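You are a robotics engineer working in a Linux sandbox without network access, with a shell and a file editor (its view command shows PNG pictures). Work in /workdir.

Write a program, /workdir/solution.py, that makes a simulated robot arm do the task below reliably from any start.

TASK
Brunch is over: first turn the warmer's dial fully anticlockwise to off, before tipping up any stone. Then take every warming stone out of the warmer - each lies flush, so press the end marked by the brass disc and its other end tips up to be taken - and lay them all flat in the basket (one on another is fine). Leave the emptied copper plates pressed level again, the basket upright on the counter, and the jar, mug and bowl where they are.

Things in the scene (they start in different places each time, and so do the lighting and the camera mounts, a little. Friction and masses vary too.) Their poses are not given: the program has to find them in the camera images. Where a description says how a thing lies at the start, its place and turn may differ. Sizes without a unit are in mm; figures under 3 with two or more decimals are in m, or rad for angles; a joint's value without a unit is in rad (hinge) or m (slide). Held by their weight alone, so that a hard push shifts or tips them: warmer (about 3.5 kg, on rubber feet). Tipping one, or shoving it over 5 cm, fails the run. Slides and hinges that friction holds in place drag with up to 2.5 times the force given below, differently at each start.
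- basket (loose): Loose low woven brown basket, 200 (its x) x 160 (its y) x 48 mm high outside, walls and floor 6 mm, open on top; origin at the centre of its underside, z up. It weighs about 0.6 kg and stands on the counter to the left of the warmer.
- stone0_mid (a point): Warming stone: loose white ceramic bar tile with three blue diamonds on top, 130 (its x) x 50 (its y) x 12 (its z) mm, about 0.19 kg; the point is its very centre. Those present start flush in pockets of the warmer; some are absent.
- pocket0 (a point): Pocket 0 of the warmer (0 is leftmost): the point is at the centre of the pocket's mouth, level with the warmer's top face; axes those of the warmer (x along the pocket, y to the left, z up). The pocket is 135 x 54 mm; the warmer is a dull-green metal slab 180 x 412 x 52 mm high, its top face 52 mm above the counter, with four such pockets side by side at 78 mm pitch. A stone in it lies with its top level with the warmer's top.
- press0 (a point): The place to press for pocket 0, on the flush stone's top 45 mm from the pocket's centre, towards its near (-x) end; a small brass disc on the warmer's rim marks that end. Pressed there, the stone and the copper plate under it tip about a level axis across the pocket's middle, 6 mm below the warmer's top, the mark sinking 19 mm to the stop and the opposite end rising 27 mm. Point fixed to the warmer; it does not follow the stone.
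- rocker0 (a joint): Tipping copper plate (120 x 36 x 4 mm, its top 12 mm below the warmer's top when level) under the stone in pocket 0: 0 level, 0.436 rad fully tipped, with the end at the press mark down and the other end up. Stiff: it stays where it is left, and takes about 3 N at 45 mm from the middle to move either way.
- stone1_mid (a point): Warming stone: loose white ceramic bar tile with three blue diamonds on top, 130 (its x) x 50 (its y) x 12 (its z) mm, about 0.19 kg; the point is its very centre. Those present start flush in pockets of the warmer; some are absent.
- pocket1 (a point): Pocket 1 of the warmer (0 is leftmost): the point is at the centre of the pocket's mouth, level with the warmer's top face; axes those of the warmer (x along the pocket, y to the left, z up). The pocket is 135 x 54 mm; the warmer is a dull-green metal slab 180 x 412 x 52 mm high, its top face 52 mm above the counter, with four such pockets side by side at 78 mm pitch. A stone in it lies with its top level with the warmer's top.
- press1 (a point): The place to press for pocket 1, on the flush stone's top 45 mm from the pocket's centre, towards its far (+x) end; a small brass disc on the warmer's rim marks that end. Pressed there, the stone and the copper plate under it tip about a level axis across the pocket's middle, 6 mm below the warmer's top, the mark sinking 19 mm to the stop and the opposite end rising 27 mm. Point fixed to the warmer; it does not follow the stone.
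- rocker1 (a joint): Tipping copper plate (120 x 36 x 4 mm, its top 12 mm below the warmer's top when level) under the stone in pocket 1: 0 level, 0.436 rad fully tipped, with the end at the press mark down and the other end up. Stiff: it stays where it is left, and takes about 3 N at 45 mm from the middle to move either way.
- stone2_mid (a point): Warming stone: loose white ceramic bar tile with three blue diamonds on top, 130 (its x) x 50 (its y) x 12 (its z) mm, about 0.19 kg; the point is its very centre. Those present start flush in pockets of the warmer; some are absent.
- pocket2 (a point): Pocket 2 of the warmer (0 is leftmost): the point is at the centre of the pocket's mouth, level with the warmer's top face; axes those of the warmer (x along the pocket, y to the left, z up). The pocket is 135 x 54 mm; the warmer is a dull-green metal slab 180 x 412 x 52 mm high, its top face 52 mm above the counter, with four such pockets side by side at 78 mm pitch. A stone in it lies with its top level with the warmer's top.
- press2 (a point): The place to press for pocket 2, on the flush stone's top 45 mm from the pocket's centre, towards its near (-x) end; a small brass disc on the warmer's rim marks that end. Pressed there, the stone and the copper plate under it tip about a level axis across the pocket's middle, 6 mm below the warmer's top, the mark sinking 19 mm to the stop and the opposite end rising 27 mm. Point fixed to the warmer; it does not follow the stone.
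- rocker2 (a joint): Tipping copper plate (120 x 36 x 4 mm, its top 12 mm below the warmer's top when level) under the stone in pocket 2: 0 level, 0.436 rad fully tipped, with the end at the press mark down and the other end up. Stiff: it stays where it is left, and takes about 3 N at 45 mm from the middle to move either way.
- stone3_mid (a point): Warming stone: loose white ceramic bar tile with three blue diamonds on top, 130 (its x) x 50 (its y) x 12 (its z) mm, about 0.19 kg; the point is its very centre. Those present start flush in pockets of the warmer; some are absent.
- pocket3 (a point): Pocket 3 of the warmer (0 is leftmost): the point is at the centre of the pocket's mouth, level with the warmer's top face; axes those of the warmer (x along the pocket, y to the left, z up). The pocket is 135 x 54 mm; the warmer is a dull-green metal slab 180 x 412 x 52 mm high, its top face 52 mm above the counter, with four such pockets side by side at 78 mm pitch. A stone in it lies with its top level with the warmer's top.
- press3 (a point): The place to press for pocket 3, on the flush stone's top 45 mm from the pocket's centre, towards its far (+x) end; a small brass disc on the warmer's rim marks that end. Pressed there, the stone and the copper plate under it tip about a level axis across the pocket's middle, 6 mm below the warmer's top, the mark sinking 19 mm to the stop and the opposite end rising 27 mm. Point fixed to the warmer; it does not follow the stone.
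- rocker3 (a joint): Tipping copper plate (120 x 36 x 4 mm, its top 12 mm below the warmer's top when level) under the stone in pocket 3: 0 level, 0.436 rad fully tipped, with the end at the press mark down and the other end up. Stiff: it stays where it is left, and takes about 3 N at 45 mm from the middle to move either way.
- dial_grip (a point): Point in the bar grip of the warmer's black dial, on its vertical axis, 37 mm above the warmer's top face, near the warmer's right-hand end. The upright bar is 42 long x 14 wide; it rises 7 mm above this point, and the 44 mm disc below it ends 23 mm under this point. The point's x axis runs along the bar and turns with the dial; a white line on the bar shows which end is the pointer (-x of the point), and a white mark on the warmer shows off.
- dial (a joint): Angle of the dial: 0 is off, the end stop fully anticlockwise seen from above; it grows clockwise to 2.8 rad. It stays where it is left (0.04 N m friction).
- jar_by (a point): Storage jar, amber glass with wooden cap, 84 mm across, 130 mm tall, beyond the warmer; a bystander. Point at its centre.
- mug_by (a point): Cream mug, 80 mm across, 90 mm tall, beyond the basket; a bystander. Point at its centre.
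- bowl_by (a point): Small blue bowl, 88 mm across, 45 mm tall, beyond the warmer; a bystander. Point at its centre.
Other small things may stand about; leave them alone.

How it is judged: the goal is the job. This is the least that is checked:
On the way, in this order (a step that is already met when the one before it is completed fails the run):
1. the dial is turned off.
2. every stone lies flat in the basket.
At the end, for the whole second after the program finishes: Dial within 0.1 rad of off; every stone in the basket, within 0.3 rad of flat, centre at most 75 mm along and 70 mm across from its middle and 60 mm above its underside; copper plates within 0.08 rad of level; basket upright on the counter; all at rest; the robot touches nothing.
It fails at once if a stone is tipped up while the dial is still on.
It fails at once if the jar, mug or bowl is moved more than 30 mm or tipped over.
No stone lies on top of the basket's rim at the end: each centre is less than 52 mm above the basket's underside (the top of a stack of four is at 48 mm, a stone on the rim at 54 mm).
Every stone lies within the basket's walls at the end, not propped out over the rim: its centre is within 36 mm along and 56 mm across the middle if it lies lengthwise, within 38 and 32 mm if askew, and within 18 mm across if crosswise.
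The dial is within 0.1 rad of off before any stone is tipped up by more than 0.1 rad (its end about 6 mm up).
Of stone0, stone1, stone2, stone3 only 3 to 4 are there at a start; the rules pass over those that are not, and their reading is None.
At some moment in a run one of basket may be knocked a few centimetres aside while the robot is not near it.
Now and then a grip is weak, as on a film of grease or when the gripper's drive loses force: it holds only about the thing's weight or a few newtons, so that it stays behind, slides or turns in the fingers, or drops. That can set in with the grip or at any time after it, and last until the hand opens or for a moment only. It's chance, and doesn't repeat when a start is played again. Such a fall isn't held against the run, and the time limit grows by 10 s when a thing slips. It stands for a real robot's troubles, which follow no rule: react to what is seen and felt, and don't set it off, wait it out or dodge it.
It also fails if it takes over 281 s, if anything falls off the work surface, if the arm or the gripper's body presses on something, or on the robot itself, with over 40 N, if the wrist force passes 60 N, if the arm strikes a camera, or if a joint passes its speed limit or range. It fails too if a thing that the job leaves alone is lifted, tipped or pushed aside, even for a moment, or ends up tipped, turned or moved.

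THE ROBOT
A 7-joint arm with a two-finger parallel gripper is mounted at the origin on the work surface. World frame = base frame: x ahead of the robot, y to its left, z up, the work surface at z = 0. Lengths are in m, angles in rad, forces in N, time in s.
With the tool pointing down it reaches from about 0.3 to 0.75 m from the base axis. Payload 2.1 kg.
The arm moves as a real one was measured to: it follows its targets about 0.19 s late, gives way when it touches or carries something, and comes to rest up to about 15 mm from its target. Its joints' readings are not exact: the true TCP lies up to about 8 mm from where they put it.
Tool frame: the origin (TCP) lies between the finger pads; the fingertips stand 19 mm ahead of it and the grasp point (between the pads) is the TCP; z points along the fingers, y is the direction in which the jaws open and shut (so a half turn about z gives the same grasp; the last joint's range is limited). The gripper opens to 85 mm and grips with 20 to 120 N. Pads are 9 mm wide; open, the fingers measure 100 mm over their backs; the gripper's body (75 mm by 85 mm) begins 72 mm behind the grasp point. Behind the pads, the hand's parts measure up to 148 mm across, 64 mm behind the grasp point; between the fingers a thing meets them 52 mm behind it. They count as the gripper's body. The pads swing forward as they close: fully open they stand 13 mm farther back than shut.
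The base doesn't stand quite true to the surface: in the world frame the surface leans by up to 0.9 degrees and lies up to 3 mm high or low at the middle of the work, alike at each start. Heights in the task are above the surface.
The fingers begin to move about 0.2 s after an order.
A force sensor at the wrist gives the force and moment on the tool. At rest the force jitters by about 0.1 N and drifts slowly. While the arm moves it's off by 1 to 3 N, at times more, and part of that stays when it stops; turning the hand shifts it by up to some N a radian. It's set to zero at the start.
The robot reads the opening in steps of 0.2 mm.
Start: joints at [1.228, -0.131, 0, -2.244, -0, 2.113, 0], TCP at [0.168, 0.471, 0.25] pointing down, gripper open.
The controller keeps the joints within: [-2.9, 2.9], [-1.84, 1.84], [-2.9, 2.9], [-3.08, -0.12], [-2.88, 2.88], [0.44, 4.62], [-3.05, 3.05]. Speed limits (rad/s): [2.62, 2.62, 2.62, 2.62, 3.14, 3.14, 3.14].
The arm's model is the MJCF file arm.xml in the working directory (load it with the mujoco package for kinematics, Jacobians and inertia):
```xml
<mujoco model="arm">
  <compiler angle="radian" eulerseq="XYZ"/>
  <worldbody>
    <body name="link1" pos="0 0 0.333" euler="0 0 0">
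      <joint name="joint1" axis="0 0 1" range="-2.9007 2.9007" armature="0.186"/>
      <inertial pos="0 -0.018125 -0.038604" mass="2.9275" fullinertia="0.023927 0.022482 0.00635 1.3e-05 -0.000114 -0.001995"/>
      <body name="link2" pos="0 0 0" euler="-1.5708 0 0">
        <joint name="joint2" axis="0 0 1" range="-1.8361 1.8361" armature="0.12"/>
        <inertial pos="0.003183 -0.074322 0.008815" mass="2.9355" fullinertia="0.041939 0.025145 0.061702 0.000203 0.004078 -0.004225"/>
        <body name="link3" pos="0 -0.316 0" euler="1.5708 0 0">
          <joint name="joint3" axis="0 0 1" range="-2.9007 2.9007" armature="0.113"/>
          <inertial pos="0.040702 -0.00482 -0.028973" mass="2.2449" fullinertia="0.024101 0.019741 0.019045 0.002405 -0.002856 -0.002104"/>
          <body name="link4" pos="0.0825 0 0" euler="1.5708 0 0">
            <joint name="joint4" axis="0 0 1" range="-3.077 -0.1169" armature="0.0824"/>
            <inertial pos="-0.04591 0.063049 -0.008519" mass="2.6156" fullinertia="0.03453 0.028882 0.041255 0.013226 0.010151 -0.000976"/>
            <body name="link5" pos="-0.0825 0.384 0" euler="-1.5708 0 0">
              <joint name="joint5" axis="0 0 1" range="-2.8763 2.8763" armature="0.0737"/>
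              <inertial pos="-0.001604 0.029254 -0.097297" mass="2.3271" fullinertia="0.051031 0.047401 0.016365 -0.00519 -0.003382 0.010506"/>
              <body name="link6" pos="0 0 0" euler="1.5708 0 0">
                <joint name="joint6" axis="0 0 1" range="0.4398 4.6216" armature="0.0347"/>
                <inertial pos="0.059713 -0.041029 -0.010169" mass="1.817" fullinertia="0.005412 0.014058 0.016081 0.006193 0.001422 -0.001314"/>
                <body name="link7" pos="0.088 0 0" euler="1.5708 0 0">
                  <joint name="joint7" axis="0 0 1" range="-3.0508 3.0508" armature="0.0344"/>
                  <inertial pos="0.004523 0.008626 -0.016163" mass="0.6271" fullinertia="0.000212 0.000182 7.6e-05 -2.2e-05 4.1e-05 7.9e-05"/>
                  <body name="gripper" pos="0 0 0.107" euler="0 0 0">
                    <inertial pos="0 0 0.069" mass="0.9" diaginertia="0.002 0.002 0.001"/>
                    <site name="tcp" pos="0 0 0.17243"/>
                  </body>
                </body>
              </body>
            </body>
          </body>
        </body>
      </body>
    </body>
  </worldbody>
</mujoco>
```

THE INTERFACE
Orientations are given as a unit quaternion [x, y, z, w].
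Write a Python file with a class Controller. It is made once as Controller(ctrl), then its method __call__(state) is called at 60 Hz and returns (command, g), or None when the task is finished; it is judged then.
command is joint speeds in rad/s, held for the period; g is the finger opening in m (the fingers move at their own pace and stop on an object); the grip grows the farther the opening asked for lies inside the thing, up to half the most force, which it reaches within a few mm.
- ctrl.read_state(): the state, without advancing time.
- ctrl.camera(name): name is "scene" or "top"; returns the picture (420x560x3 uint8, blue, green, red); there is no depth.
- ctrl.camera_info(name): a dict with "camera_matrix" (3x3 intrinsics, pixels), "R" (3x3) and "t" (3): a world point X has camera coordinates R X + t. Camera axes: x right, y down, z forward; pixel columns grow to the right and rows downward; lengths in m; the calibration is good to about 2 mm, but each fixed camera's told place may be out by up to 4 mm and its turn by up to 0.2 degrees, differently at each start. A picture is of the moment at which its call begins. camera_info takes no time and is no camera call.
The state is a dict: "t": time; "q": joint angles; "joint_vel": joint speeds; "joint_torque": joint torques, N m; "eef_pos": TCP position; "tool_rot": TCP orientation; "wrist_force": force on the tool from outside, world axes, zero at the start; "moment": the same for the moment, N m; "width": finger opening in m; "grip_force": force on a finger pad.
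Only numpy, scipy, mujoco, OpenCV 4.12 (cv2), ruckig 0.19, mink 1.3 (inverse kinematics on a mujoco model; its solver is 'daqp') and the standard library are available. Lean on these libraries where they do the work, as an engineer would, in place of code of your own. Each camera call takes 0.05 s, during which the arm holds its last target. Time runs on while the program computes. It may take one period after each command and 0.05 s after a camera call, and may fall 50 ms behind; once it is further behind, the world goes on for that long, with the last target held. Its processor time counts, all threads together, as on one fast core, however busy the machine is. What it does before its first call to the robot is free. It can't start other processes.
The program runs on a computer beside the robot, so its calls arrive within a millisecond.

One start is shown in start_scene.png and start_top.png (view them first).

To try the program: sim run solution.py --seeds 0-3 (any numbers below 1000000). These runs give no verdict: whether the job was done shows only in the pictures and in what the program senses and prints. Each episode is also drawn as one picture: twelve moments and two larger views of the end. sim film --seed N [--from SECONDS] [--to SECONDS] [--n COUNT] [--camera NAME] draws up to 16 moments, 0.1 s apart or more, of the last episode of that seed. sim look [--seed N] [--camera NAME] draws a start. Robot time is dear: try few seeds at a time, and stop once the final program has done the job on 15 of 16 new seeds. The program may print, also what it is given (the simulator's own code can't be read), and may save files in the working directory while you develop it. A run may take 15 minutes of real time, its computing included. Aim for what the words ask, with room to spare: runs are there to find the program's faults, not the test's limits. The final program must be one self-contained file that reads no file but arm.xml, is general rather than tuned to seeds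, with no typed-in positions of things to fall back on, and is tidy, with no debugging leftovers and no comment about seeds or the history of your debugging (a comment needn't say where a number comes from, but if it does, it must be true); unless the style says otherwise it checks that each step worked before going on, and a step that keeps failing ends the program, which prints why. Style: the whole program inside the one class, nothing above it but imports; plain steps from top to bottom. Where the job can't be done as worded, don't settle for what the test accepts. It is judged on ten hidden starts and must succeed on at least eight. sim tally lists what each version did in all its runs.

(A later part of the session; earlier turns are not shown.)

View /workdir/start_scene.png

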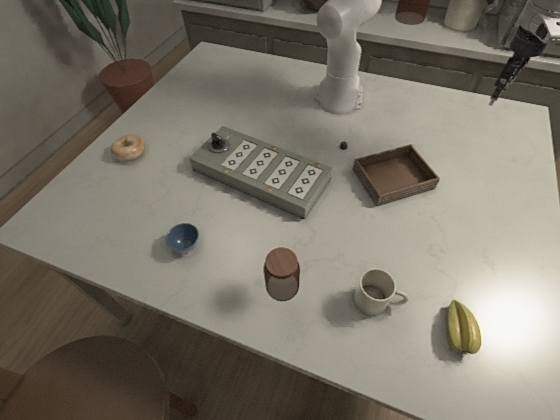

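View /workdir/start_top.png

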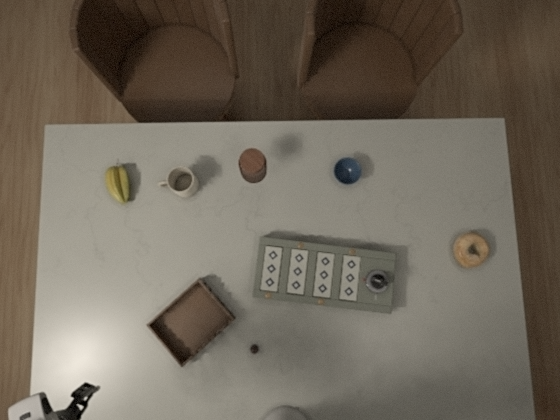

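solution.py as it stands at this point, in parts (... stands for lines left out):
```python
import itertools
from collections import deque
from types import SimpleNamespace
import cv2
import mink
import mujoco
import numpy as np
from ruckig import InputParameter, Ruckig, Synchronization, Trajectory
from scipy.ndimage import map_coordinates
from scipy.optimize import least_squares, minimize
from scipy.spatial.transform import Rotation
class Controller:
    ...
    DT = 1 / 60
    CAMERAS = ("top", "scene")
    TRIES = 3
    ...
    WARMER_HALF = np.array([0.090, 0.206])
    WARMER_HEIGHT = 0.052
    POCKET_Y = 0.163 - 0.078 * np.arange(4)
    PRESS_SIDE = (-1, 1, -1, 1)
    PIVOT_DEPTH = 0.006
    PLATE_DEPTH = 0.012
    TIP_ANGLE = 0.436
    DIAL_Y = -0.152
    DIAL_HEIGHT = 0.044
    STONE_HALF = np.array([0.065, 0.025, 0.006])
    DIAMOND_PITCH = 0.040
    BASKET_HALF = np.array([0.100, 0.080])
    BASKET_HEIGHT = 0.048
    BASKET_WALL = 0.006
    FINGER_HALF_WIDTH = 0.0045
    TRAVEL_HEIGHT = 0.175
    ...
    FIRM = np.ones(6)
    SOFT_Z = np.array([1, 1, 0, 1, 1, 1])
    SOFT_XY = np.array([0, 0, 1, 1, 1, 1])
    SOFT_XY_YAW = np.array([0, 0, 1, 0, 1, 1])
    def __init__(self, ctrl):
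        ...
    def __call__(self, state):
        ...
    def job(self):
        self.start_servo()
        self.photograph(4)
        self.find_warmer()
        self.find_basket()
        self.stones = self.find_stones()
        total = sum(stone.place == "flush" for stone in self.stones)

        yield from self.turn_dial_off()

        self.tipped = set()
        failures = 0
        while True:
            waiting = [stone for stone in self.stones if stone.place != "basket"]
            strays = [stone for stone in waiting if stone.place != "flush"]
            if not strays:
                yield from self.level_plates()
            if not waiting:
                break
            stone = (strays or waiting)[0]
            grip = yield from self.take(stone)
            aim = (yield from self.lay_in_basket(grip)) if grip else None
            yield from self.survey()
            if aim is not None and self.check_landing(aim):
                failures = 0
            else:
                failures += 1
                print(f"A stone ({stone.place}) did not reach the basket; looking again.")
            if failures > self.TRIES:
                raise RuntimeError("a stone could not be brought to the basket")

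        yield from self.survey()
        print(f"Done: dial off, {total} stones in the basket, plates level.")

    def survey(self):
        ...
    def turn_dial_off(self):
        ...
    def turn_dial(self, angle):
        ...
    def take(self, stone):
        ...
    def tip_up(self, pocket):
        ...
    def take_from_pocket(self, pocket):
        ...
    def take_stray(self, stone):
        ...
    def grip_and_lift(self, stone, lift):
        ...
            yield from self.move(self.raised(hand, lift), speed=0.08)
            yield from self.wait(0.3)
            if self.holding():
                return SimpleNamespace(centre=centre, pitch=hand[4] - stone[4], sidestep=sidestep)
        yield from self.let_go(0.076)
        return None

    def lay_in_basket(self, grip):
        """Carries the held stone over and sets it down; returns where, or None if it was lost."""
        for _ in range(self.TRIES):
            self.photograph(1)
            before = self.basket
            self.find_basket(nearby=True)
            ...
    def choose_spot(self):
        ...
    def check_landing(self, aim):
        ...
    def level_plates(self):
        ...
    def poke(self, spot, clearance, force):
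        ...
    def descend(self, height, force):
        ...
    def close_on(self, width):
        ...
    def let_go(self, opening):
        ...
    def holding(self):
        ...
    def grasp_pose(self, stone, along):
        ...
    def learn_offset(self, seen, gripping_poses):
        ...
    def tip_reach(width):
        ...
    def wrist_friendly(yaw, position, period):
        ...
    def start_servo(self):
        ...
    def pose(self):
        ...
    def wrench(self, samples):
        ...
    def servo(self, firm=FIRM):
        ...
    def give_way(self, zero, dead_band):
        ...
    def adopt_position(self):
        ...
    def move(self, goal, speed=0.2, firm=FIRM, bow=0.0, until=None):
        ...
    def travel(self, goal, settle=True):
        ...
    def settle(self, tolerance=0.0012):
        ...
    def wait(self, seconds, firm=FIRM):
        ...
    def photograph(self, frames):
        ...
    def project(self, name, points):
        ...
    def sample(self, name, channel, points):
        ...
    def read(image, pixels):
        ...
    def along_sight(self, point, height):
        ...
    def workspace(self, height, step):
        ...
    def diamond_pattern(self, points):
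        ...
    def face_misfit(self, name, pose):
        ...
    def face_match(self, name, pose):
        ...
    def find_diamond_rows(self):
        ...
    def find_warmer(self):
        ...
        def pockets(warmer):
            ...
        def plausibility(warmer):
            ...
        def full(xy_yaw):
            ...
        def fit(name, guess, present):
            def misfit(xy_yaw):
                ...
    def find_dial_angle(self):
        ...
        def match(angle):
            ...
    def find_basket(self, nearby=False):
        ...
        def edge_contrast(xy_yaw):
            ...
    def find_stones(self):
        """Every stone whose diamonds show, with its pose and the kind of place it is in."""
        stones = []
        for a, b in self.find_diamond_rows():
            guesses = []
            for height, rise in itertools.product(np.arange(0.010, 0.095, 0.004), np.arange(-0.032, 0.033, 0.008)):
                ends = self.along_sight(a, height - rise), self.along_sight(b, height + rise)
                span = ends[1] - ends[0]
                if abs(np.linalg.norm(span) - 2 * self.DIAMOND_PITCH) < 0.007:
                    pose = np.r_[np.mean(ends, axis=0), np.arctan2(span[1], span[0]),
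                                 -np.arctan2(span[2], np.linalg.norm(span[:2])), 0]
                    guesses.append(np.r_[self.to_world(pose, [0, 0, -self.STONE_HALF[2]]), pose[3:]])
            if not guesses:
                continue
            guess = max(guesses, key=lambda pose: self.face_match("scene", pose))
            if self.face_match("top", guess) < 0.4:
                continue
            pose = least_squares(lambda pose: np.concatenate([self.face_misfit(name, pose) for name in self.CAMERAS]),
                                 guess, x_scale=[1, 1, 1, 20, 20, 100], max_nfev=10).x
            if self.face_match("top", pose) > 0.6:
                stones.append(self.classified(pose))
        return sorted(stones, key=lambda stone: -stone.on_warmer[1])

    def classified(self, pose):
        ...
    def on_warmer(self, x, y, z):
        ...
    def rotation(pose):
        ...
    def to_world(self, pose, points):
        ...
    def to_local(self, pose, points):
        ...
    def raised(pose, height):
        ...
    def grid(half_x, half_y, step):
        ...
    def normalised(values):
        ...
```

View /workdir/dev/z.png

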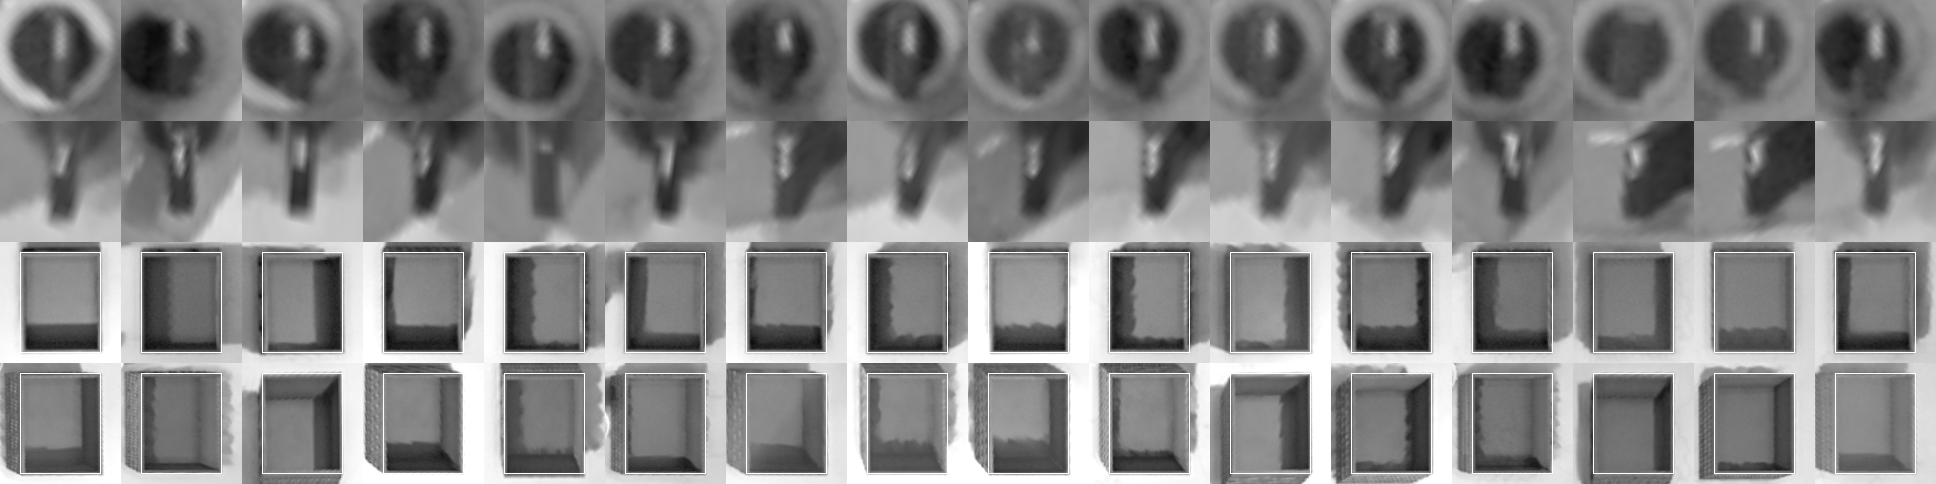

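```bash
cd /workdir; python - <<'E'
s=open('solution.py').read()
s=s.replace('''                stones.append(self.classified(pose))
        return''','''                poses.append(pose)
        stones = []
        for pose in sorted(poses, key=lambda pose: -self.face_match("top", pose)):
            if all(np.linalg.norm(pose[:2] - other.pose[:2]) > 0.045 for other in stones):
                stones.append(self.classified(pose))
        return''').replace('''is in."""
        stones = []''','''is in."""
        poses = []''')
open('solution.py','w').write(s)
E
cat > dev/wrap.txt <<'E'


import pickle as _pk, inspect as _in, functools as _ft
_Base = Controller
class Controller(_Base):
    def __init__(s, ctrl):
        s._log=[]; s._pics=[]; s._stack=[]; np.set_printoptions(precision=3,suppress=True,linewidth=200)
        super().__init__(ctrl)
    def _p(s,*a): print('%.1f'%s.state['t'],*a)
    def __call__(s, st):
        r=super().__call__(st)
        s._log.append((st['t'],'/'.join(s._stack),s.ref.copy(),s.pose(),s.wrenches[-1],st['width'],st['grip_force'],st['q'],s.trim.copy()))
        if r is None or len(s._log)%600==0:
            _pk.dump((s._log,s._pics),open('dev/log_%s.pkl'%s._id,'wb'))
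        return r
    def photograph(s,n):
        raw={}; cam=s.ctrl
        class W:
            def camera(w,name): raw[name]=cam.camera(name); return raw[name]
            def camera_info(w,name): return cam.camera_info(name)
        s.ctrl=W(); super().photograph(n); s.ctrl=cam
        s._pics.append((s.state['t'],'/'.join(s._stack),{**{k:[v] for k,v in raw.items()},**{k+'_info':cam.camera_info(k) for k in raw}}))
    def find_warmer(s):
        super().find_warmer(); s._id='%03d_%03d'%(s.warmer[0]*1e3,-s.warmer[1]*1e3); s._p('log',s._id,s.warmer[[0,1,3]])
    def find_basket(s,**k):
        b=getattr(s,'basket',np.zeros(6)); super().find_basket(**k)
        if np.abs(b-s.basket)[:2].max()>.004 or s.basket_contrast<.25: s._p('basket',k,s.basket[[0,1,3]],'%.2f'%s.basket_contrast)
    def find_dial_angle(s):
        a=super().find_dial_angle(); s._p('dial %.2f'%a); return a
    def find_stones(s):
        S=super().find_stones(); s._p('stones',*[x.place+str(x.pocket) if x.pocket is not None else (x.place,str((x.in_basket*1e3).round()),str(x.pose[3:])) for x in S],'off',(s.offset*1e3).round(1),(s.basket_offset*1e3).round(1)); return S
def _wrap(name):
    f=getattr(_Base,name)
    def g(s,*a,**k):
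        s._stack.append(name); r=yield from f(s,*a,**k); s._stack.pop()
        if name=='poke': s._p(s._stack[-1],'touch %.1f bottom %.1f'%((r[0]-a[0][2])*1e3,(r[1]-a[0][2])*1e3))
        if name=='turn_dial': s._p(name,r)
        if name=='close_on' and not r: s._p(name,r,s.state['width'])
        if name=='descend' and (r or s._stack[-1]=='lay_in_basket'): s._p(s._stack[-1],'descend',r,'%.1f'%((s.pose()[2]-a[0])*1e3))
        return r
    setattr(Controller,name,g)
for _n,_f in list(vars(_Base).items()):
    if _in.isgeneratorfunction(_f) and _n!='job': _wrap(_n)
E
cat > dev/go.sh <<'E'
cd /workdir; cat solution.py dev/wrap.txt $2 > dev/logged.py; sim run dev/logged.py --seeds $1
E
time sh dev/go.sh 0
```

```text
seed 0: ran (161.65 s, 3.02 s of it while the program computed)
  peaks (forces smoothed over 0.04 s; joint_speed as a share of its limit): {'wrist_N': 27.9, 'joint_speed': 0.58}
  printed:
    0.0 log 479_111 [ 0.479 -0.111 -0.452]
    0.0 basket {} [0.513 0.387 1.59 ] 0.45
    0.0 stones flush0 flush1 flush2 flush3 off [0. 0. 0.] [0. 0.]
    0.0 dial 1.89
    17.1 turn_dial True
    20.5 stones flush0 flush1 flush2 flush3 off [ 4.9 -4.2  0. ] [0. 0.]
    20.5 dial -0.06
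    28.6 tip_up touch 2.3 bottom -16.8
    43.7 lay_in_basket descend True 37.3
    47.7 stones ('basket', '[-12.   1.  13.]', '[ 1.549 -0.002  0.003]') flush1 flush2 flush3 off [ 7.1 -2.4  2.3] [0. 0.]
    56.4 level_plates touch 9.4 bottom -12.1
    62.7 tip_up touch 0.5 bottom -21.3
    70.2 basket {'nearby': True} [0.525 0.347 1.592] 0.45
    74.3 basket {'nearby': True} [0.525 0.347 1.592] 0.22
    76.4 lay_in_basket descend True 30.0
    80.4 stones ('basket', '[ 9.  3. 25.]', '[ 1.566 -0.004  0.008]') flush2 flush3 off [ 2.4 -0.1  2.8] [0.6 7.8]
    88.4 level_plates touch 10.8 bottom -12.2
    94.8 tip_up touch 0.2 bottom -22.1
    109.3 lay_in_basket descend True 30.2
    113.3 stones ('basket', '[ 0. -1. 37.]', '[-1.546  0.001 -0.006]') flush3 off [ 8.2 -2.1  2.9] [0.6 7.8]
    122.6 level_plates touch 9.7 bottom -13.0
    129.4 tip_up touch -0.2 bottom -22.7
    141.5 basket {'nearby': True} [0.524 0.347 1.6  ] 0.24
    143.9 lay_in_basket descend True 31.1
    148.0 stones ('basket', '[22.  3. 49.]', '[ 1.576 -0.005  0.   ]') off [ 1.8 -0.6  2.8] [-0.3 11. ]
    156.5 level_plates touch 9.7 bottom -12.4
    159.8 stones ('basket', '[22.  3. 49.]', '[ 1.577 -0.004  0.   ]') off [ 1.8 -0.6  2.8] [-0.3 11. ]
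    Done: dial off, 4 stones in the basket, plates level.
seed 0 drawn, picture: /workdir/pics/film_18_0.png
1 run

real	2m21.886s
user	0m0.017s
sys	0m0.010s
```

View /workdir/pics/film_18_0.png

```bash
cd /workdir; cat > dev/l.py <<'E'
import pickle,sys,numpy as np
np.set_printoptions(precision=1,suppress=True,linewidth=200)
L,P=pickle.load(open('dev/log_%s.pkl'%sys.argv[1],'rb'));a,b,n=float(sys.argv[2]),float(sys.argv[3]),int(sys.argv[4])
f=lambda v:' '.join('%5.1f'%x for x in v)
for k in range(n,len(L),n):
    t,ph,ref,p,w,wd,gf,q,tr=L[k];w=np.mean([l[4] for l in L[k-min(n,8):k+1]],0)
    if a<=t<=b: print('%.2f'%t,'/'.join(x[:7] for x in ph.split('/')[-2:]).ljust(15),'p',f(p[:3]*1e3),'%.2f %.2f'%tuple(p[3:5]),'e',f((p-ref)[:3]*1e3),'F',f(w[:3]),'M',f(w[3:]*100),'w%.1f g%.0f'%(wd*1e3,gf))
E
python dev/l.py 479_111 5.5 45 18
```

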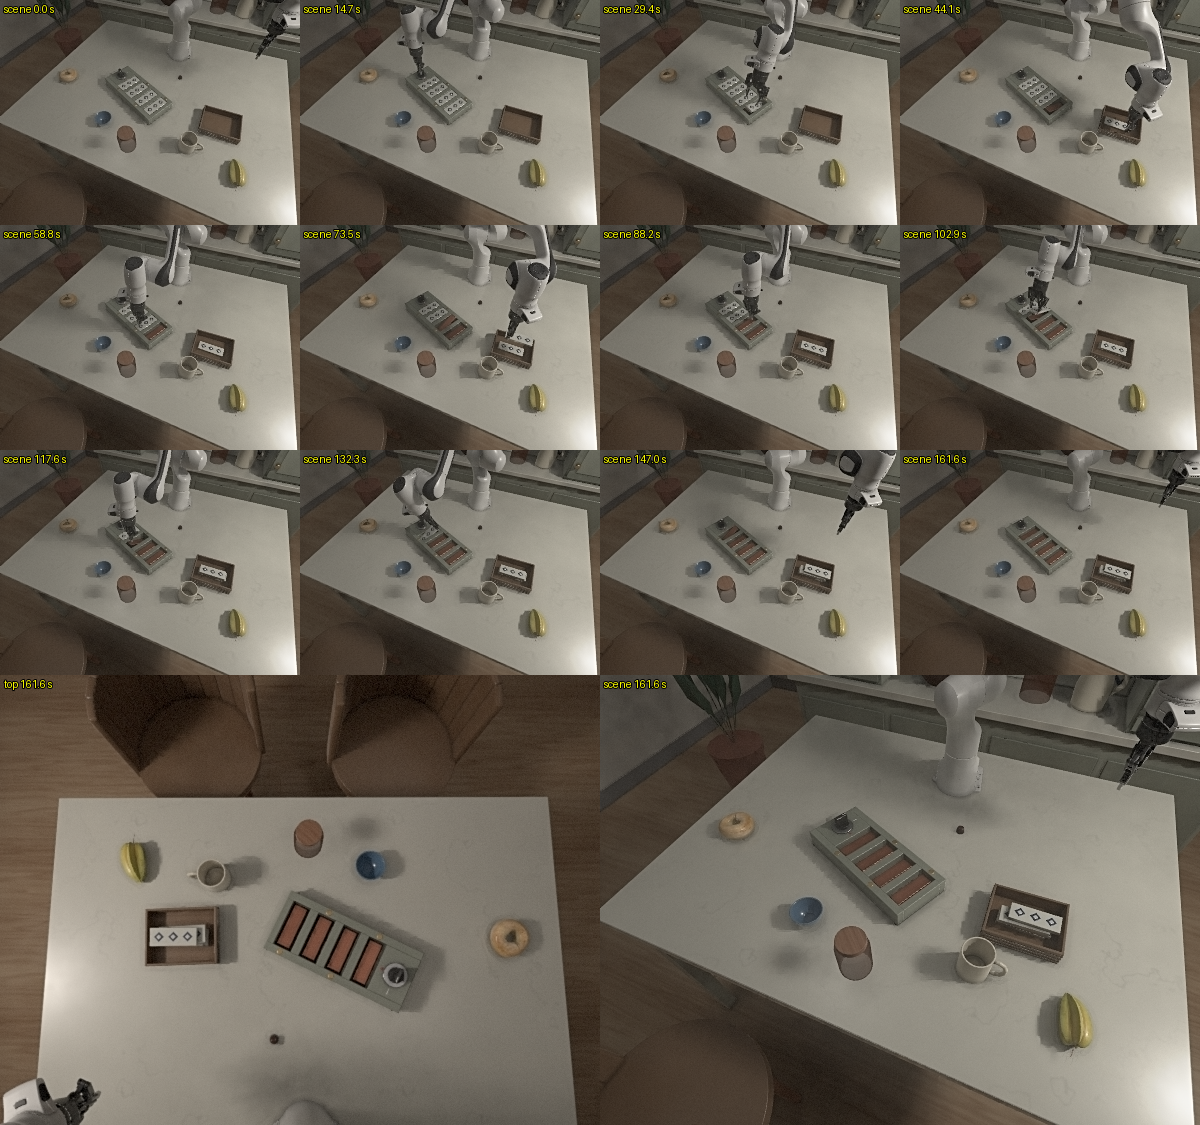

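```text
5.51 travel/settle   p 417.6 -252.5 124.5 -2.34 0.00 e   4.7  -4.7   0.5 F  -1.8  -4.0   0.3 M -20.7  -4.4  -2.9 w60.0 g0
5.81 travel/settle   p 415.7 -247.0 122.8 -2.34 0.00 e   2.7   0.9  -1.2 F  -1.3  -3.9   0.3 M -16.2  -5.2  -2.6 w60.0 g0
6.11 travel/settle   p 412.6 -249.2 124.9 -2.34 0.00 e  -0.4  -1.4   0.9 F  -1.5  -3.8   0.1 M -18.5  -3.7  -2.7 w60.0 g0
6.41 travel/settle   p 412.7 -245.2 124.8 -2.34 0.00 e  -0.3   2.6   0.8 F  -1.7  -3.9  -0.1 M -16.6  -4.5  -2.5 w60.0 g0
6.71 travel/settle   p 411.7 -246.7 124.7 -2.35 0.00 e  -1.2   1.1   0.7 F  -1.6  -3.8   0.0 M -17.6  -4.3  -2.8 w60.0 g0
7.01 travel/settle   p 411.1 -247.3 124.2 -2.34 -0.00 e  -1.8   0.5   0.2 F  -1.7  -3.7   0.1 M -17.4  -4.5  -3.1 w60.0 g0
7.31 descend/move    p 411.4 -247.5 123.0 -2.34 -0.00 e  -1.5   0.4   5.2 F  -1.7  -3.6  -0.0 M -17.0  -4.3  -2.7 w60.0 g0
7.61 descend/move    p 413.9 -248.8 114.6 -2.34 -0.00 e   1.0  -1.0   5.7 F  -1.6  -3.5   0.1 M -17.3  -4.8  -3.2 w60.0 g0
7.91 descend/move    p 414.4 -248.9 103.6 -2.34 -0.00 e   1.4  -1.0   3.8 F  -1.5  -3.6  -0.1 M -17.8  -5.2  -2.8 w60.0 g0
8.21 turn_di/settle  p 411.7 -247.3  97.8 -2.34 -0.00 e  -1.2   0.6   3.8 F  -1.9  -3.6   0.4 M -17.1  -4.1  -2.7 w60.0 g0
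8.51 turn_di/settle  p 410.8 -247.0  91.1 -2.34 -0.00 e  -2.1   0.8  -2.9 F  -1.7  -3.9  -0.1 M -17.6  -4.8  -2.8 w60.0 g0
8.81 turn_di/settle  p 414.7 -249.8  94.4 -2.34 0.00 e   1.8  -1.9   0.4 F  -1.4  -3.9   0.1 M -18.3  -4.7  -3.4 w60.0 g0
9.11 turn_di/settle  p 414.8 -248.3  94.2 -2.34 0.00 e   1.9  -0.5   0.2 F  -1.8  -3.9   0.2 M -17.2  -3.7  -3.2 w60.0 g0
9.41 turn_di/close_o p 413.2 -247.7  93.7 -2.34 -0.00 e   0.2   0.2  -0.3 F  -1.6  -3.7   0.1 M -17.7  -4.5  -2.9 w60.0 g0
9.71 turn_di/close_o p 412.7 -248.4  93.7 -2.34 -0.00 e  -0.2  -0.6  -0.3 F  -1.5  -3.9   0.0 M -18.1  -4.3  -3.2 w56.3 g0
10.01 turn_di/close_o p 412.7 -248.4  93.7 -2.34 -0.00 e  -0.2  -0.6  -0.3 F  -1.6  -3.9  -0.0 M -18.6  -4.8  -3.0 w47.3 g0
10.31 turn_di/close_o p 412.7 -248.4  93.7 -2.34 -0.00 e  -0.2  -0.6  -0.3 F  -1.6  -3.9   0.1 M -17.8  -4.8  -2.7 w38.2 g0
10.61 turn_di/close_o p 412.8 -248.4  93.7 -2.34 -0.00 e  -0.2  -0.6  -0.3 F  -1.7  -4.0   0.1 M -18.5  -4.4  -3.2 w29.2 g0
10.91 turn_di/close_o p 414.9 -250.8  94.8 -2.34 0.00 e   0.5  -1.6   0.8 F   2.2  -7.2  -4.7 M -107.5 -113.8  -2.7 w20.2 g3
11.21 turn_di/close_o p 417.3 -253.2  95.0 -2.34 0.00 e   0.3  -1.9   1.0 F   0.8  -6.5  -2.6 M -91.1 -79.0  -1.1 w12.0 g44
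11.51 turn_di/close_o p 417.4 -253.5  95.0 -2.34 -0.00 e   0.0  -1.2   1.0 F  -1.1  -5.7  -0.1 M -81.8 -40.0   0.5 w11.4 g59
11.81 turn_di/turn_di p 417.4 -253.5  95.0 -2.34 -0.00 e  -0.0  -0.0   1.0 F  -1.6  -5.0   1.8 M -67.3 -27.9  -0.1 w11.4 g59
12.11 turn_di/turn_di p 417.4 -253.5  94.9 -2.32 -0.00 e  -0.0  -0.0   0.9 F  -1.4  -4.9   3.1 M -63.1 -27.4  -8.9 w11.4 g59
12.41 turn_di/turn_di p 417.6 -253.6  94.9 -2.17 0.00 e   0.1  -0.1   0.9 F  -0.6  -5.4   3.9 M -81.1 -48.0 -10.7 w11.4 g59
12.71 turn_di/turn_di p 417.9 -253.8  94.8 -1.97 0.00 e   0.5  -0.3   0.8 F  -1.1  -5.8   6.0 M -76.5 -18.9 -10.2 w11.4 g60
13.01 turn_di/turn_di p 418.3 -253.8  94.8 -1.76 -0.00 e   0.9  -0.4   0.8 F  -0.8  -6.4   7.7 M -71.7  -4.7 -10.6 w11.4 g60
13.31 turn_di/turn_di p 418.7 -253.9  94.8 -1.55 -0.00 e   1.2  -0.4   0.8 F  -0.1  -5.9   8.9 M -65.3  -8.0 -10.8 w11.4 g60
13.61 turn_di/turn_di p 419.1 -253.9  94.7 -1.34 -0.00 e   1.7  -0.4   0.7 F  -0.7  -5.0  11.0 M -44.3  21.7 -10.5 w11.4 g60
13.91 turn_di/turn_di p 419.6 -253.8  94.7 -1.13 -0.00 e   2.1  -0.3   0.7 F  -1.4  -4.7  13.4 M -25.8  52.3  -9.4 w11.4 g60
14.21 turn_di/turn_di p 420.0 -253.6  94.6 -0.92 -0.00 e   2.5  -0.1   0.6 F  -1.3  -3.2  15.3 M  -7.7  75.0  -9.3 w11.4 g61
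14.51 turn_di/turn_di p 420.3 -253.4  94.6 -0.71 -0.00 e   2.9   0.1   0.6 F  -1.3  -2.8  16.4 M   2.5  85.8  -9.1 w11.4 g61
14.81 turn_di/turn_di p 420.4 -253.2  94.6 -0.57 0.00 e   3.0   0.3   0.6 F  -0.7  -1.6  17.3 M  25.8  73.5  -8.6 w11.4 g61
15.11 turn_di/turn_di p 420.5 -253.1  94.5 -0.48 0.00 e   3.0   0.3   0.5 F  -0.6  -0.4  18.2 M  51.5  64.2 -10.1 w11.4 g61
15.41 turn_di/turn_di p 420.5 -253.0  94.5 -0.41 0.00 e   2.9  -0.1   0.5 F  -0.2   0.1  18.9 M  66.4  60.3 -16.2 w11.4 g61
15.71 turn_di/turn_di p 420.4 -253.2  94.5 -0.39 -0.00 e   2.6  -0.7   0.5 F  -0.3  -0.0  19.7 M  56.1  78.5 -44.4 w11.4 g62
16.01 let_go/wait     p 420.5 -253.1  94.5 -0.39 -0.00 e   2.6  -0.9   0.5 F  -1.2  -0.8  19.9 M  20.5 104.3 -40.1 w11.4 g62
16.31 let_go/wait     p 421.5 -245.8  86.0 -0.38 0.02 e   3.6   6.3  -8.0 F   1.6   3.5  16.7 M 190.7   9.0 -10.5 w42.3 g7
16.61 let_go/move     p 423.1 -241.8  84.8 -0.37 0.02 e  -0.0  -0.0 -11.1 F   1.6   3.1  14.9 M 129.3  16.6 -13.4 w49.9 g7
16.91 let_go/move     p 423.2 -243.3  86.2 -0.39 0.01 e   0.1  -1.5 -36.0 F   2.8  -0.1   2.8 M  56.2 -31.3  -5.0 w49.9 g0
17.21 travel/move     p 424.3 -247.6 111.2 -0.40 -0.01 e   1.2  -5.8 -16.6 F   1.9  -2.6   0.7 M  -7.9 -11.2  -3.1 w49.9 g0
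17.51 travel/move     p 418.4 -240.3 125.4 -0.39 0.01 e  -4.7   1.5 -39.2 F   1.6  -2.3  -1.4 M  -4.6  -8.1  -2.9 w49.9 g0
17.81 travel/move     p 424.8 -244.0 172.5 -0.39 -0.01 e   1.8  -2.3  -2.5 F   1.3  -2.7   0.7 M  -7.2 -13.2  -2.8 w49.9 g0
18.11 travel/move     p 419.1 -237.9 173.1 -0.39 0.01 e   6.8 -26.1  -5.1 F   1.4  -2.9   0.3 M -10.2  -9.9  -2.9 w49.9 g0
18.41 travel/move     p 412.6 -179.4 174.0 -0.25 0.02 e  35.3 -65.6 -14.5 F   2.8  -3.9   0.4 M -20.9 -20.1  -2.4 w49.9 g0
18.71 travel/move     p 364.6 -53.2 200.9 0.02 0.00 e  30.4 -59.4  -0.2 F   1.7  -0.4   0.4 M   0.2 -12.3  -2.1 w49.9 g0
19.01 travel/move     p 310.4  55.3 204.4 0.29 -0.01 e  19.0 -70.9  -9.3 F   1.1  -1.2  -0.6 M  -3.1   0.7  -2.2 w49.9 g0
19.31 travel/move     p 270.6 176.2 220.3 0.57 -0.02 e  22.3 -70.0  -6.1 F  -0.1  -0.8   0.4 M  -2.0  -5.6  -1.0 w49.9 g0
19.61 travel/move     p 224.3 295.5 237.2 0.83 -0.01 e  18.8 -70.5  -1.8 F   0.6  -0.8  -0.1 M  -1.7   0.0  -0.5 w49.9 g0
19.91 travel/move     p 189.0 411.9 243.0 1.09 0.01 e  14.3 -40.1  -5.1 F  -0.4  -0.4  -0.6 M   3.7  -3.7   0.1 w49.9 g0
20.21 travel/move     p 169.4 476.3 241.6 1.22 0.01 e   1.5   5.6  -8.4 F  -0.5   0.9  -0.4 M  14.7   6.9  -0.0 w49.9 g0
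20.51 survey/wait     p 173.0 478.6 249.3 1.23 0.00 e   5.0   8.0  -0.7 F   0.4   0.1   0.1 M  -0.3  -4.9   0.2 w49.9 g0
21.43 travel/move     p 171.6 473.5 249.5 1.22 0.01 e -12.6  22.5   3.0 F  -0.4   0.9   0.2 M   6.0   2.6  -0.1 w39.1 g0
21.73 travel/move     p 208.1 429.2 241.3 1.04 0.01 e -42.7  58.7   9.2 F  -1.4   2.1   0.0 M  15.7  11.3  -0.1 w0.0 g0
22.02 travel/move     p 293.5 322.9 226.0 0.65 -0.00 e -37.8  49.8  11.3 F   2.0   0.0   1.5 M  -0.7 -11.7  -0.6 w0.0 g0
22.32 travel/move     p 356.7 231.6 208.9 0.27 -0.01 e -55.2  55.9  11.6 F   0.9  -0.5   0.0 M   1.2  -1.4  -1.5 w0.0 g0
22.62 travel/move     p 440.5 128.2 193.1 -0.12 -0.01 e -46.0  42.6  11.9 F   0.3  -1.9   0.9 M  -4.0  -8.7  -2.4 w0.0 g0
22.93 travel/move     p 506.4  59.0 172.0 -0.41 0.00 e  -8.4   7.7  -3.1 F   3.0  -2.6  -0.4 M -12.2 -20.5  -1.9 w0.0 g0
23.23 travel/move     p 520.0  53.3 170.6 -0.45 0.00 e   4.9   2.4   3.9 F   1.4  -2.8  -0.2 M  -8.7 -14.5  -2.4 w0.0 g0
23.52 travel/move     p 515.6  51.8 156.1 -0.46 -0.01 e   0.5   0.9  43.2 F   1.9  -1.9   1.4 M  -1.9 -14.3  -3.2 w0.0 g0
23.82 travel/move     p 509.9  50.9  89.3 -0.46 0.01 e  -5.2   0.0   6.1 F   1.4  -2.6  -0.0 M  -6.5 -10.7  -2.5 w0.0 g0
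24.12 travel/settle   p 519.5  51.7  79.0 -0.45 -0.00 e   4.4   0.8  -4.0 F   1.3  -1.8  -0.6 M  -0.8  -8.2  -2.2 w0.0 g0
24.43 travel/settle   p 520.7  51.5  82.7 -0.45 -0.01 e   5.6   0.6  -0.3 F   1.6  -3.0   0.4 M  -8.3 -11.6  -3.7 w0.0 g0
24.73 travel/settle   p 516.5  53.3  81.7 -0.45 0.00 e   1.4   2.3  -1.3 F   1.6  -2.2   0.0 M  -2.9 -11.2  -2.5 w0.0 g0
25.02 travel/settle   p 514.4  49.7  84.5 -0.45 -0.00 e  -0.7  -1.2   1.5 F   1.6  -2.6  -0.1 M  -5.8 -11.1  -2.5 w0.0 g0
25.32 travel/settle   p 513.2  50.8  84.0 -0.45 -0.00 e  -1.9  -0.1   1.0 F   1.8  -2.7   0.1 M  -4.4 -11.7  -3.5 w0.0 g0
25.62 travel/settle   p 513.2  51.2  84.0 -0.45 -0.00 e  -1.9   0.3   1.0 F   1.8  -2.6   0.0 M  -4.3 -11.8  -3.1 w0.0 g0
25.93 tip_up/poke     p 512.6  50.0  82.4 -0.45 0.00 e  -2.5  -0.9   0.0 F   1.6  -2.6   0.1 M  -4.8 -11.5  -2.6 w0.0 g0
26.23 tip_up/poke     p 515.1  50.9  81.2 -0.45 -0.00 e  -0.0   0.0   4.9 F   1.7  -2.9   0.1 M  -5.0 -12.2  -2.8 w0.0 g0
26.52 tip_up/poke     p 515.3  50.7  74.9 -0.45 0.00 e   0.2  -0.2   4.6 F   1.7  -2.7   0.1 M  -3.9 -11.2  -3.0 w0.0 g0
26.82 tip_up/poke     p 515.7  50.4  73.0 -0.45 -0.00 e   0.6  -0.5  12.2 F  -0.2  -3.3   4.3 M -22.2  40.9  -3.3 w0.0 g3
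27.12 tip_up/poke     p 515.7  50.8  67.6 -0.45 0.00 e   0.6  -0.1  17.2 F  -0.6  -3.9   5.9 M -38.2  59.1  -2.1 w0.0 g3
27.43 tip_up/poke     p 515.5  51.1  55.9 -0.45 -0.00 e   0.4   0.2  16.0 F  -0.0  -3.4   5.1 M -30.3  40.5  -2.3 w-0.0 g3
27.73 poke/wait       p 514.7  51.5  54.2 -0.45 0.00 e  -0.4   0.6  16.7 F  -3.8  -3.2  14.2 M -24.3 149.2  -2.4 w-0.0 g7
28.02 poke/move       p 514.8  51.5  54.3 -0.45 0.00 e  -0.3   0.5  -0.5 F  -4.1  -2.7  13.9 M  -3.5 159.3  -2.1 w-0.0 g7
28.32 poke/move       p 518.5  50.8  63.0 -0.45 -0.01 e   3.4  -0.2 -43.9 F   0.8  -2.4  -0.9 M  -2.2  -0.7  -2.4 w0.0 g0
28.62 travel/move     p 517.8  50.7 105.6 -0.45 -0.00 e   2.6  -0.1 -10.4 F   1.6  -3.2   0.1 M  -5.2 -12.1  -2.8 w0.0 g0
28.93 travel/move     p 516.3  50.8 112.7 -0.45 -0.01 e -18.7   9.5  -3.3 F   1.5  -2.6   0.1 M  -3.2  -8.0  -2.3 w20.9 g0
29.23 travel/move     p 550.8  28.9 117.2 -0.45 -0.21 e -18.3   4.2   1.2 F   2.7  -3.5   0.9 M   3.4   4.6  -3.2 w66.0 g0
29.52 travel/move     p 575.6  21.0 116.4 -0.45 -0.40 e -10.4   4.4   0.4 F   1.0  -1.9   1.3 M  19.4  29.9  -4.1 w76.0 g0
29.82 travel/move     p 585.1  16.2 113.0 -0.46 -0.43 e  -0.8  -0.3   5.4 F   1.3  -2.2   0.5 M  22.1  41.9  -5.8 w76.0 g0
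30.12 travel/settle   p 586.4  17.4 105.7 -0.45 -0.44 e   0.4   0.9   2.6 F   1.4  -2.5   1.5 M  23.5  39.0  -4.9 w76.0 g0
30.43 travel/settle   p 587.3  14.3  99.0 -0.45 -0.44 e   1.4  -2.2  -4.1 F   1.7  -2.6   0.5 M  23.6  40.6  -5.6 w76.0 g0
30.73 travel/settle   p 589.2  19.9 103.2 -0.46 -0.44 e   3.3   3.4   0.1 F   1.3  -2.7   0.9 M  23.7  40.8  -4.5 w76.0 g0
31.02 travel/settle   p 587.8  16.5 102.8 -0.45 -0.44 e   1.8  -0.0  -0.3 F   1.4  -2.8   1.3 M  22.4  39.3  -5.2 w76.0 g0
31.32 descend/move    p 585.7  16.2 103.1 -0.45 -0.43 e  -0.2  -0.3   0.5 F   1.7  -2.4   0.7 M  23.2  39.9  -5.4 w76.0 g0
31.62 descend/move    p 584.0  16.2 102.6 -0.45 -0.43 e  -2.0  -0.3   8.7 F   1.6  -2.5   1.3 M  23.0  37.9  -5.0 w76.0 g0
31.93 descend/move    p 580.9  16.1  91.3 -0.45 -0.43 e  -5.0  -0.4   6.3 F   1.5  -2.3   1.1 M  23.1  39.0  -5.1 w76.0 g0
32.23 descend/move    p 584.1  15.9  79.1 -0.45 -0.44 e  -1.8  -0.6   3.2 F   1.3  -2.4   1.0 M  24.9  42.1  -5.4 w76.0 g0
32.52 take_fr/settle  p 587.3  18.4  74.5 -0.46 -0.44 e   1.4   1.9   1.4 F   1.5  -2.2   1.4 M  25.0  39.3  -4.2 w76.0 g0
32.83 take_fr/settle  p 589.3  14.9  72.7 -0.45 -0.44 e   3.3  -1.6  -0.4 F   1.7  -2.6   1.3 M  23.0  38.9  -4.9 w76.0 g0
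33.12 take_fr/settle  p 586.0  18.0  72.5 -0.45 -0.43 e   0.0   1.5  -0.6 F   1.6  -2.4   1.0 M  25.0  39.4  -3.9 w76.0 g0
33.42 take_fr/settle  p 585.2  15.4  74.8 -0.45 -0.44 e  -0.7  -1.1   1.7 F   1.8  -2.6   1.1 M  21.5  39.3  -5.5 w76.0 g0
33.73 take_fr/settle  p 585.3  18.3  72.3 -0.45 -0.43 e  -0.6   1.8  -0.8 F   1.7  -2.3   1.1 M  24.4  39.7  -3.8 w76.0 g0
34.02 take_fr/settle  p 587.1  14.8  72.7 -0.45 -0.44 e   1.2  -1.7  -0.4 F   1.6  -2.9   1.2 M  22.6  39.8  -5.4 w76.0 g0
34.33 take_fr/settle  p 586.5  18.0  72.9 -0.45 -0.44 e   0.6   1.5  -0.2 F   1.6  -2.7   0.9 M  24.0  39.1  -4.6 w76.0 g0
34.62 grip_an/close_o p 585.2  14.5  73.1 -0.45 -0.44 e  -0.7  -2.0   0.0 F   1.4  -2.5   1.1 M  23.2  40.1  -5.8 w76.0 g0
34.92 grip_an/close_o p 586.1  14.3  74.0 -0.45 -0.44 e   0.1  -2.2   0.9 F   1.8  -2.0   1.4 M  28.2  34.0  -2.0 w67.3 g0
35.23 grip_an/close_o p 586.6  16.0  74.5 -0.45 -0.44 e   0.5  -0.6   1.4 F   2.8  -1.5   2.5 M  52.4  -0.6  12.5 w58.3 g1
35.52 grip_an/close_o p 587.6  20.3  75.4 -0.45 -0.44 e   0.9   3.1   2.3 F   2.8  -1.2   4.3 M  49.4 -30.5  17.0 w49.4 g12
35.83 grip_an/close_o p 587.7  20.2  75.5 -0.45 -0.44 e   1.7   2.8   2.4 F   0.6  -1.5   7.9 M  29.8 -10.6  14.7 w46.9 g62
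36.12 grip_an/close_o p 588.0  20.3  75.2 -0.45 -0.43 e   2.8   2.8   2.1 F  -0.8  -2.5  11.2 M   0.5 -17.0   3.8 w46.9 g62
36.42 grip_an/move    p 587.6  20.7  72.3 -0.45 -0.43 e  -0.4   0.3 -12.0 F   1.0  -2.1   9.1 M   1.2 -38.3   3.6 w46.9 g66
36.73 grip_an/move    p 587.2  20.4  77.4 -0.45 -0.43 e  -0.8   0.1 -30.9 F   2.6  -0.6  -1.3 M  90.2  26.8  19.1 w46.9 g65
37.02 grip_an/move    p 589.5  17.6 109.7 -0.45 -0.44 e   1.5  -2.8 -17.2 F   2.2  -2.3  -0.9 M  36.1  53.2  -4.0 w46.9 g62
37.33 grip_an/wait    p 587.0  20.6 126.1 -0.45 -0.43 e  -1.1   0.3  -1.0 F   1.7  -3.1  -0.4 M  27.9  52.3  -5.6 w46.9 g62
37.73 lay_in_/move    p 584.3  21.0 122.9 -0.45 -0.43 e   8.2  -6.9  -4.2 F   1.5  -2.9  -1.4 M  28.6  54.6  -5.7 w46.9 g62
38.02 lay_in_/move    p 577.0  38.3 134.0 -0.33 -0.40 e  45.8 -38.2   6.9 F   7.3  -7.8   2.3 M -148.1 -134.3 -27.5 w46.9 g62
38.33 lay_in_/move    p 508.3 110.2 122.3 0.03 -0.29 e  15.2 -27.0  -4.8 F   0.1  -1.2  -1.2 M  10.9  56.1  -2.8 w46.9 g62
38.62 lay_in_/move    p 480.8 157.5 129.3 0.42 -0.24 e   5.4 -48.6   2.2 F   0.9  -2.1  -1.3 M -20.5  31.8  -4.3 w46.9 g62
38.92 lay_in_/move    p 467.2 238.3 137.0 0.82 -0.18 e -13.4 -45.9   9.9 F   0.2  -0.7  -0.4 M -18.5  26.7  -1.3 w46.9 g62
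39.23 lay_in_/move    p 484.3 321.0 128.4 1.20 -0.11 e -19.4 -48.5   1.3 F  -1.0   0.6  -2.4 M -14.5   8.9  -0.1 w46.9 g62
39.52 lay_in_/move    p 515.4 401.4 126.4 1.52 -0.04 e  -3.5 -22.0  -0.7 F  -1.1   0.5  -1.4 M  -0.3  -5.8   0.9 w46.9 g62
39.83 lay_in_/settle  p 521.2 435.8 119.8 1.60 0.00 e   2.7  10.7  -7.3 F  -0.8   1.5  -2.3 M  26.4   0.6   0.5 w46.9 g62
40.12 lay_in_/settle  p 527.9 428.0 126.6 1.59 0.01 e   9.4   2.9  -0.5 F  -0.5   0.1  -2.2 M   5.4  -5.6   0.2 w46.9 g62
40.42 lay_in_/settle  p 519.3 423.6 127.5 1.59 0.01 e   0.8  -1.5   0.4 F  -1.0   0.4  -1.9 M   9.1   2.1   0.4 w46.9 g62
40.73 lay_in_/settle  p 518.3 424.6 126.5 1.59 0.00 e  -0.2  -0.5  -0.6 F  -0.7  -0.1  -2.1 M   9.2   1.0  -0.3 w46.9 g62
41.02 lay_in_/settle  p 518.8 425.2 128.4 1.59 -0.00 e   0.3   0.1   1.3 F  -0.9   0.2  -1.8 M   8.3   1.0   0.4 w46.9 g62
41.33 lay_in_/settle  p 517.4 424.1 126.5 1.59 0.00 e  -1.1  -1.0  -0.6 F  -0.7   0.2  -2.0 M   7.5   1.1   0.4 w46.9 g62
41.73 lay_in_/move    p 517.9 424.6 126.7 1.59 0.00 e  -0.6  -0.5   2.4 F  -0.7   0.2  -2.1 M   7.7   0.3  -0.3 w46.9 g62
42.02 lay_in_/move    p 518.5 425.1 122.7 1.59 -0.00 e   0.0   0.0  26.4 F  -0.7  -0.0  -1.2 M   6.4   1.0  -0.2 w46.9 g62
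42.33 lay_in_/move    p 517.4 424.6  80.1 1.59 0.00 e  -1.1  -0.5  13.8 F   0.2   0.1  -1.8 M   6.9   1.6  -0.5 w46.9 g62
42.62 lay_in_/move    p 519.6 426.7  55.8 1.59 -0.00 e   1.1   1.6  10.9 F  -1.0  -0.1  -2.1 M   8.5  -0.5  -0.0 w46.9 g62
42.92 lay_in_/settle  p 517.3 424.9  43.6 1.59 0.00 e  -1.2  -0.2  -1.1 F  -0.6   0.5  -1.2 M  -1.6   1.1   0.4 w46.9 g62
43.23 descend/move    p 518.4 424.7  43.9 1.59 -0.00 e  -0.1  -0.4   5.3 F  -1.0   0.3  -0.3 M  -7.2   7.7  -3.4 w46.9 g63
43.52 descend/move    p 518.0 425.5  39.4 1.59 0.00 e  -0.5   0.4   9.8 F  -0.9   0.4   0.5 M  -8.6   4.8  -2.4 w46.9 g63
43.83 let_go/wait     p 518.3 424.9  28.1 1.59 0.00 e  -0.2  -0.2  -3.9 F  -1.1   1.0   3.0 M -26.5   6.4  -3.2 w46.9 g63
44.12 let_go/wait     p 519.7 423.7  28.0 1.59 0.00 e   1.2  -1.4  -4.1 F  -0.7  -0.1   0.2 M  -2.8   2.0  -0.0 w66.0 g0
44.42 let_go/move     p 519.6 423.6  27.6 1.59 0.00 e   0.0   0.0  -8.4 F  -0.8   0.1   0.0 M  -2.0   2.4  -0.3 w66.0 g0
44.73 let_go/move     p 524.1 427.2  39.8 1.59 -0.00 e   4.5   3.6 -44.6 F  -0.1  -0.4  -1.1 M  -2.3   2.6   0.4 w66.0 g0
```

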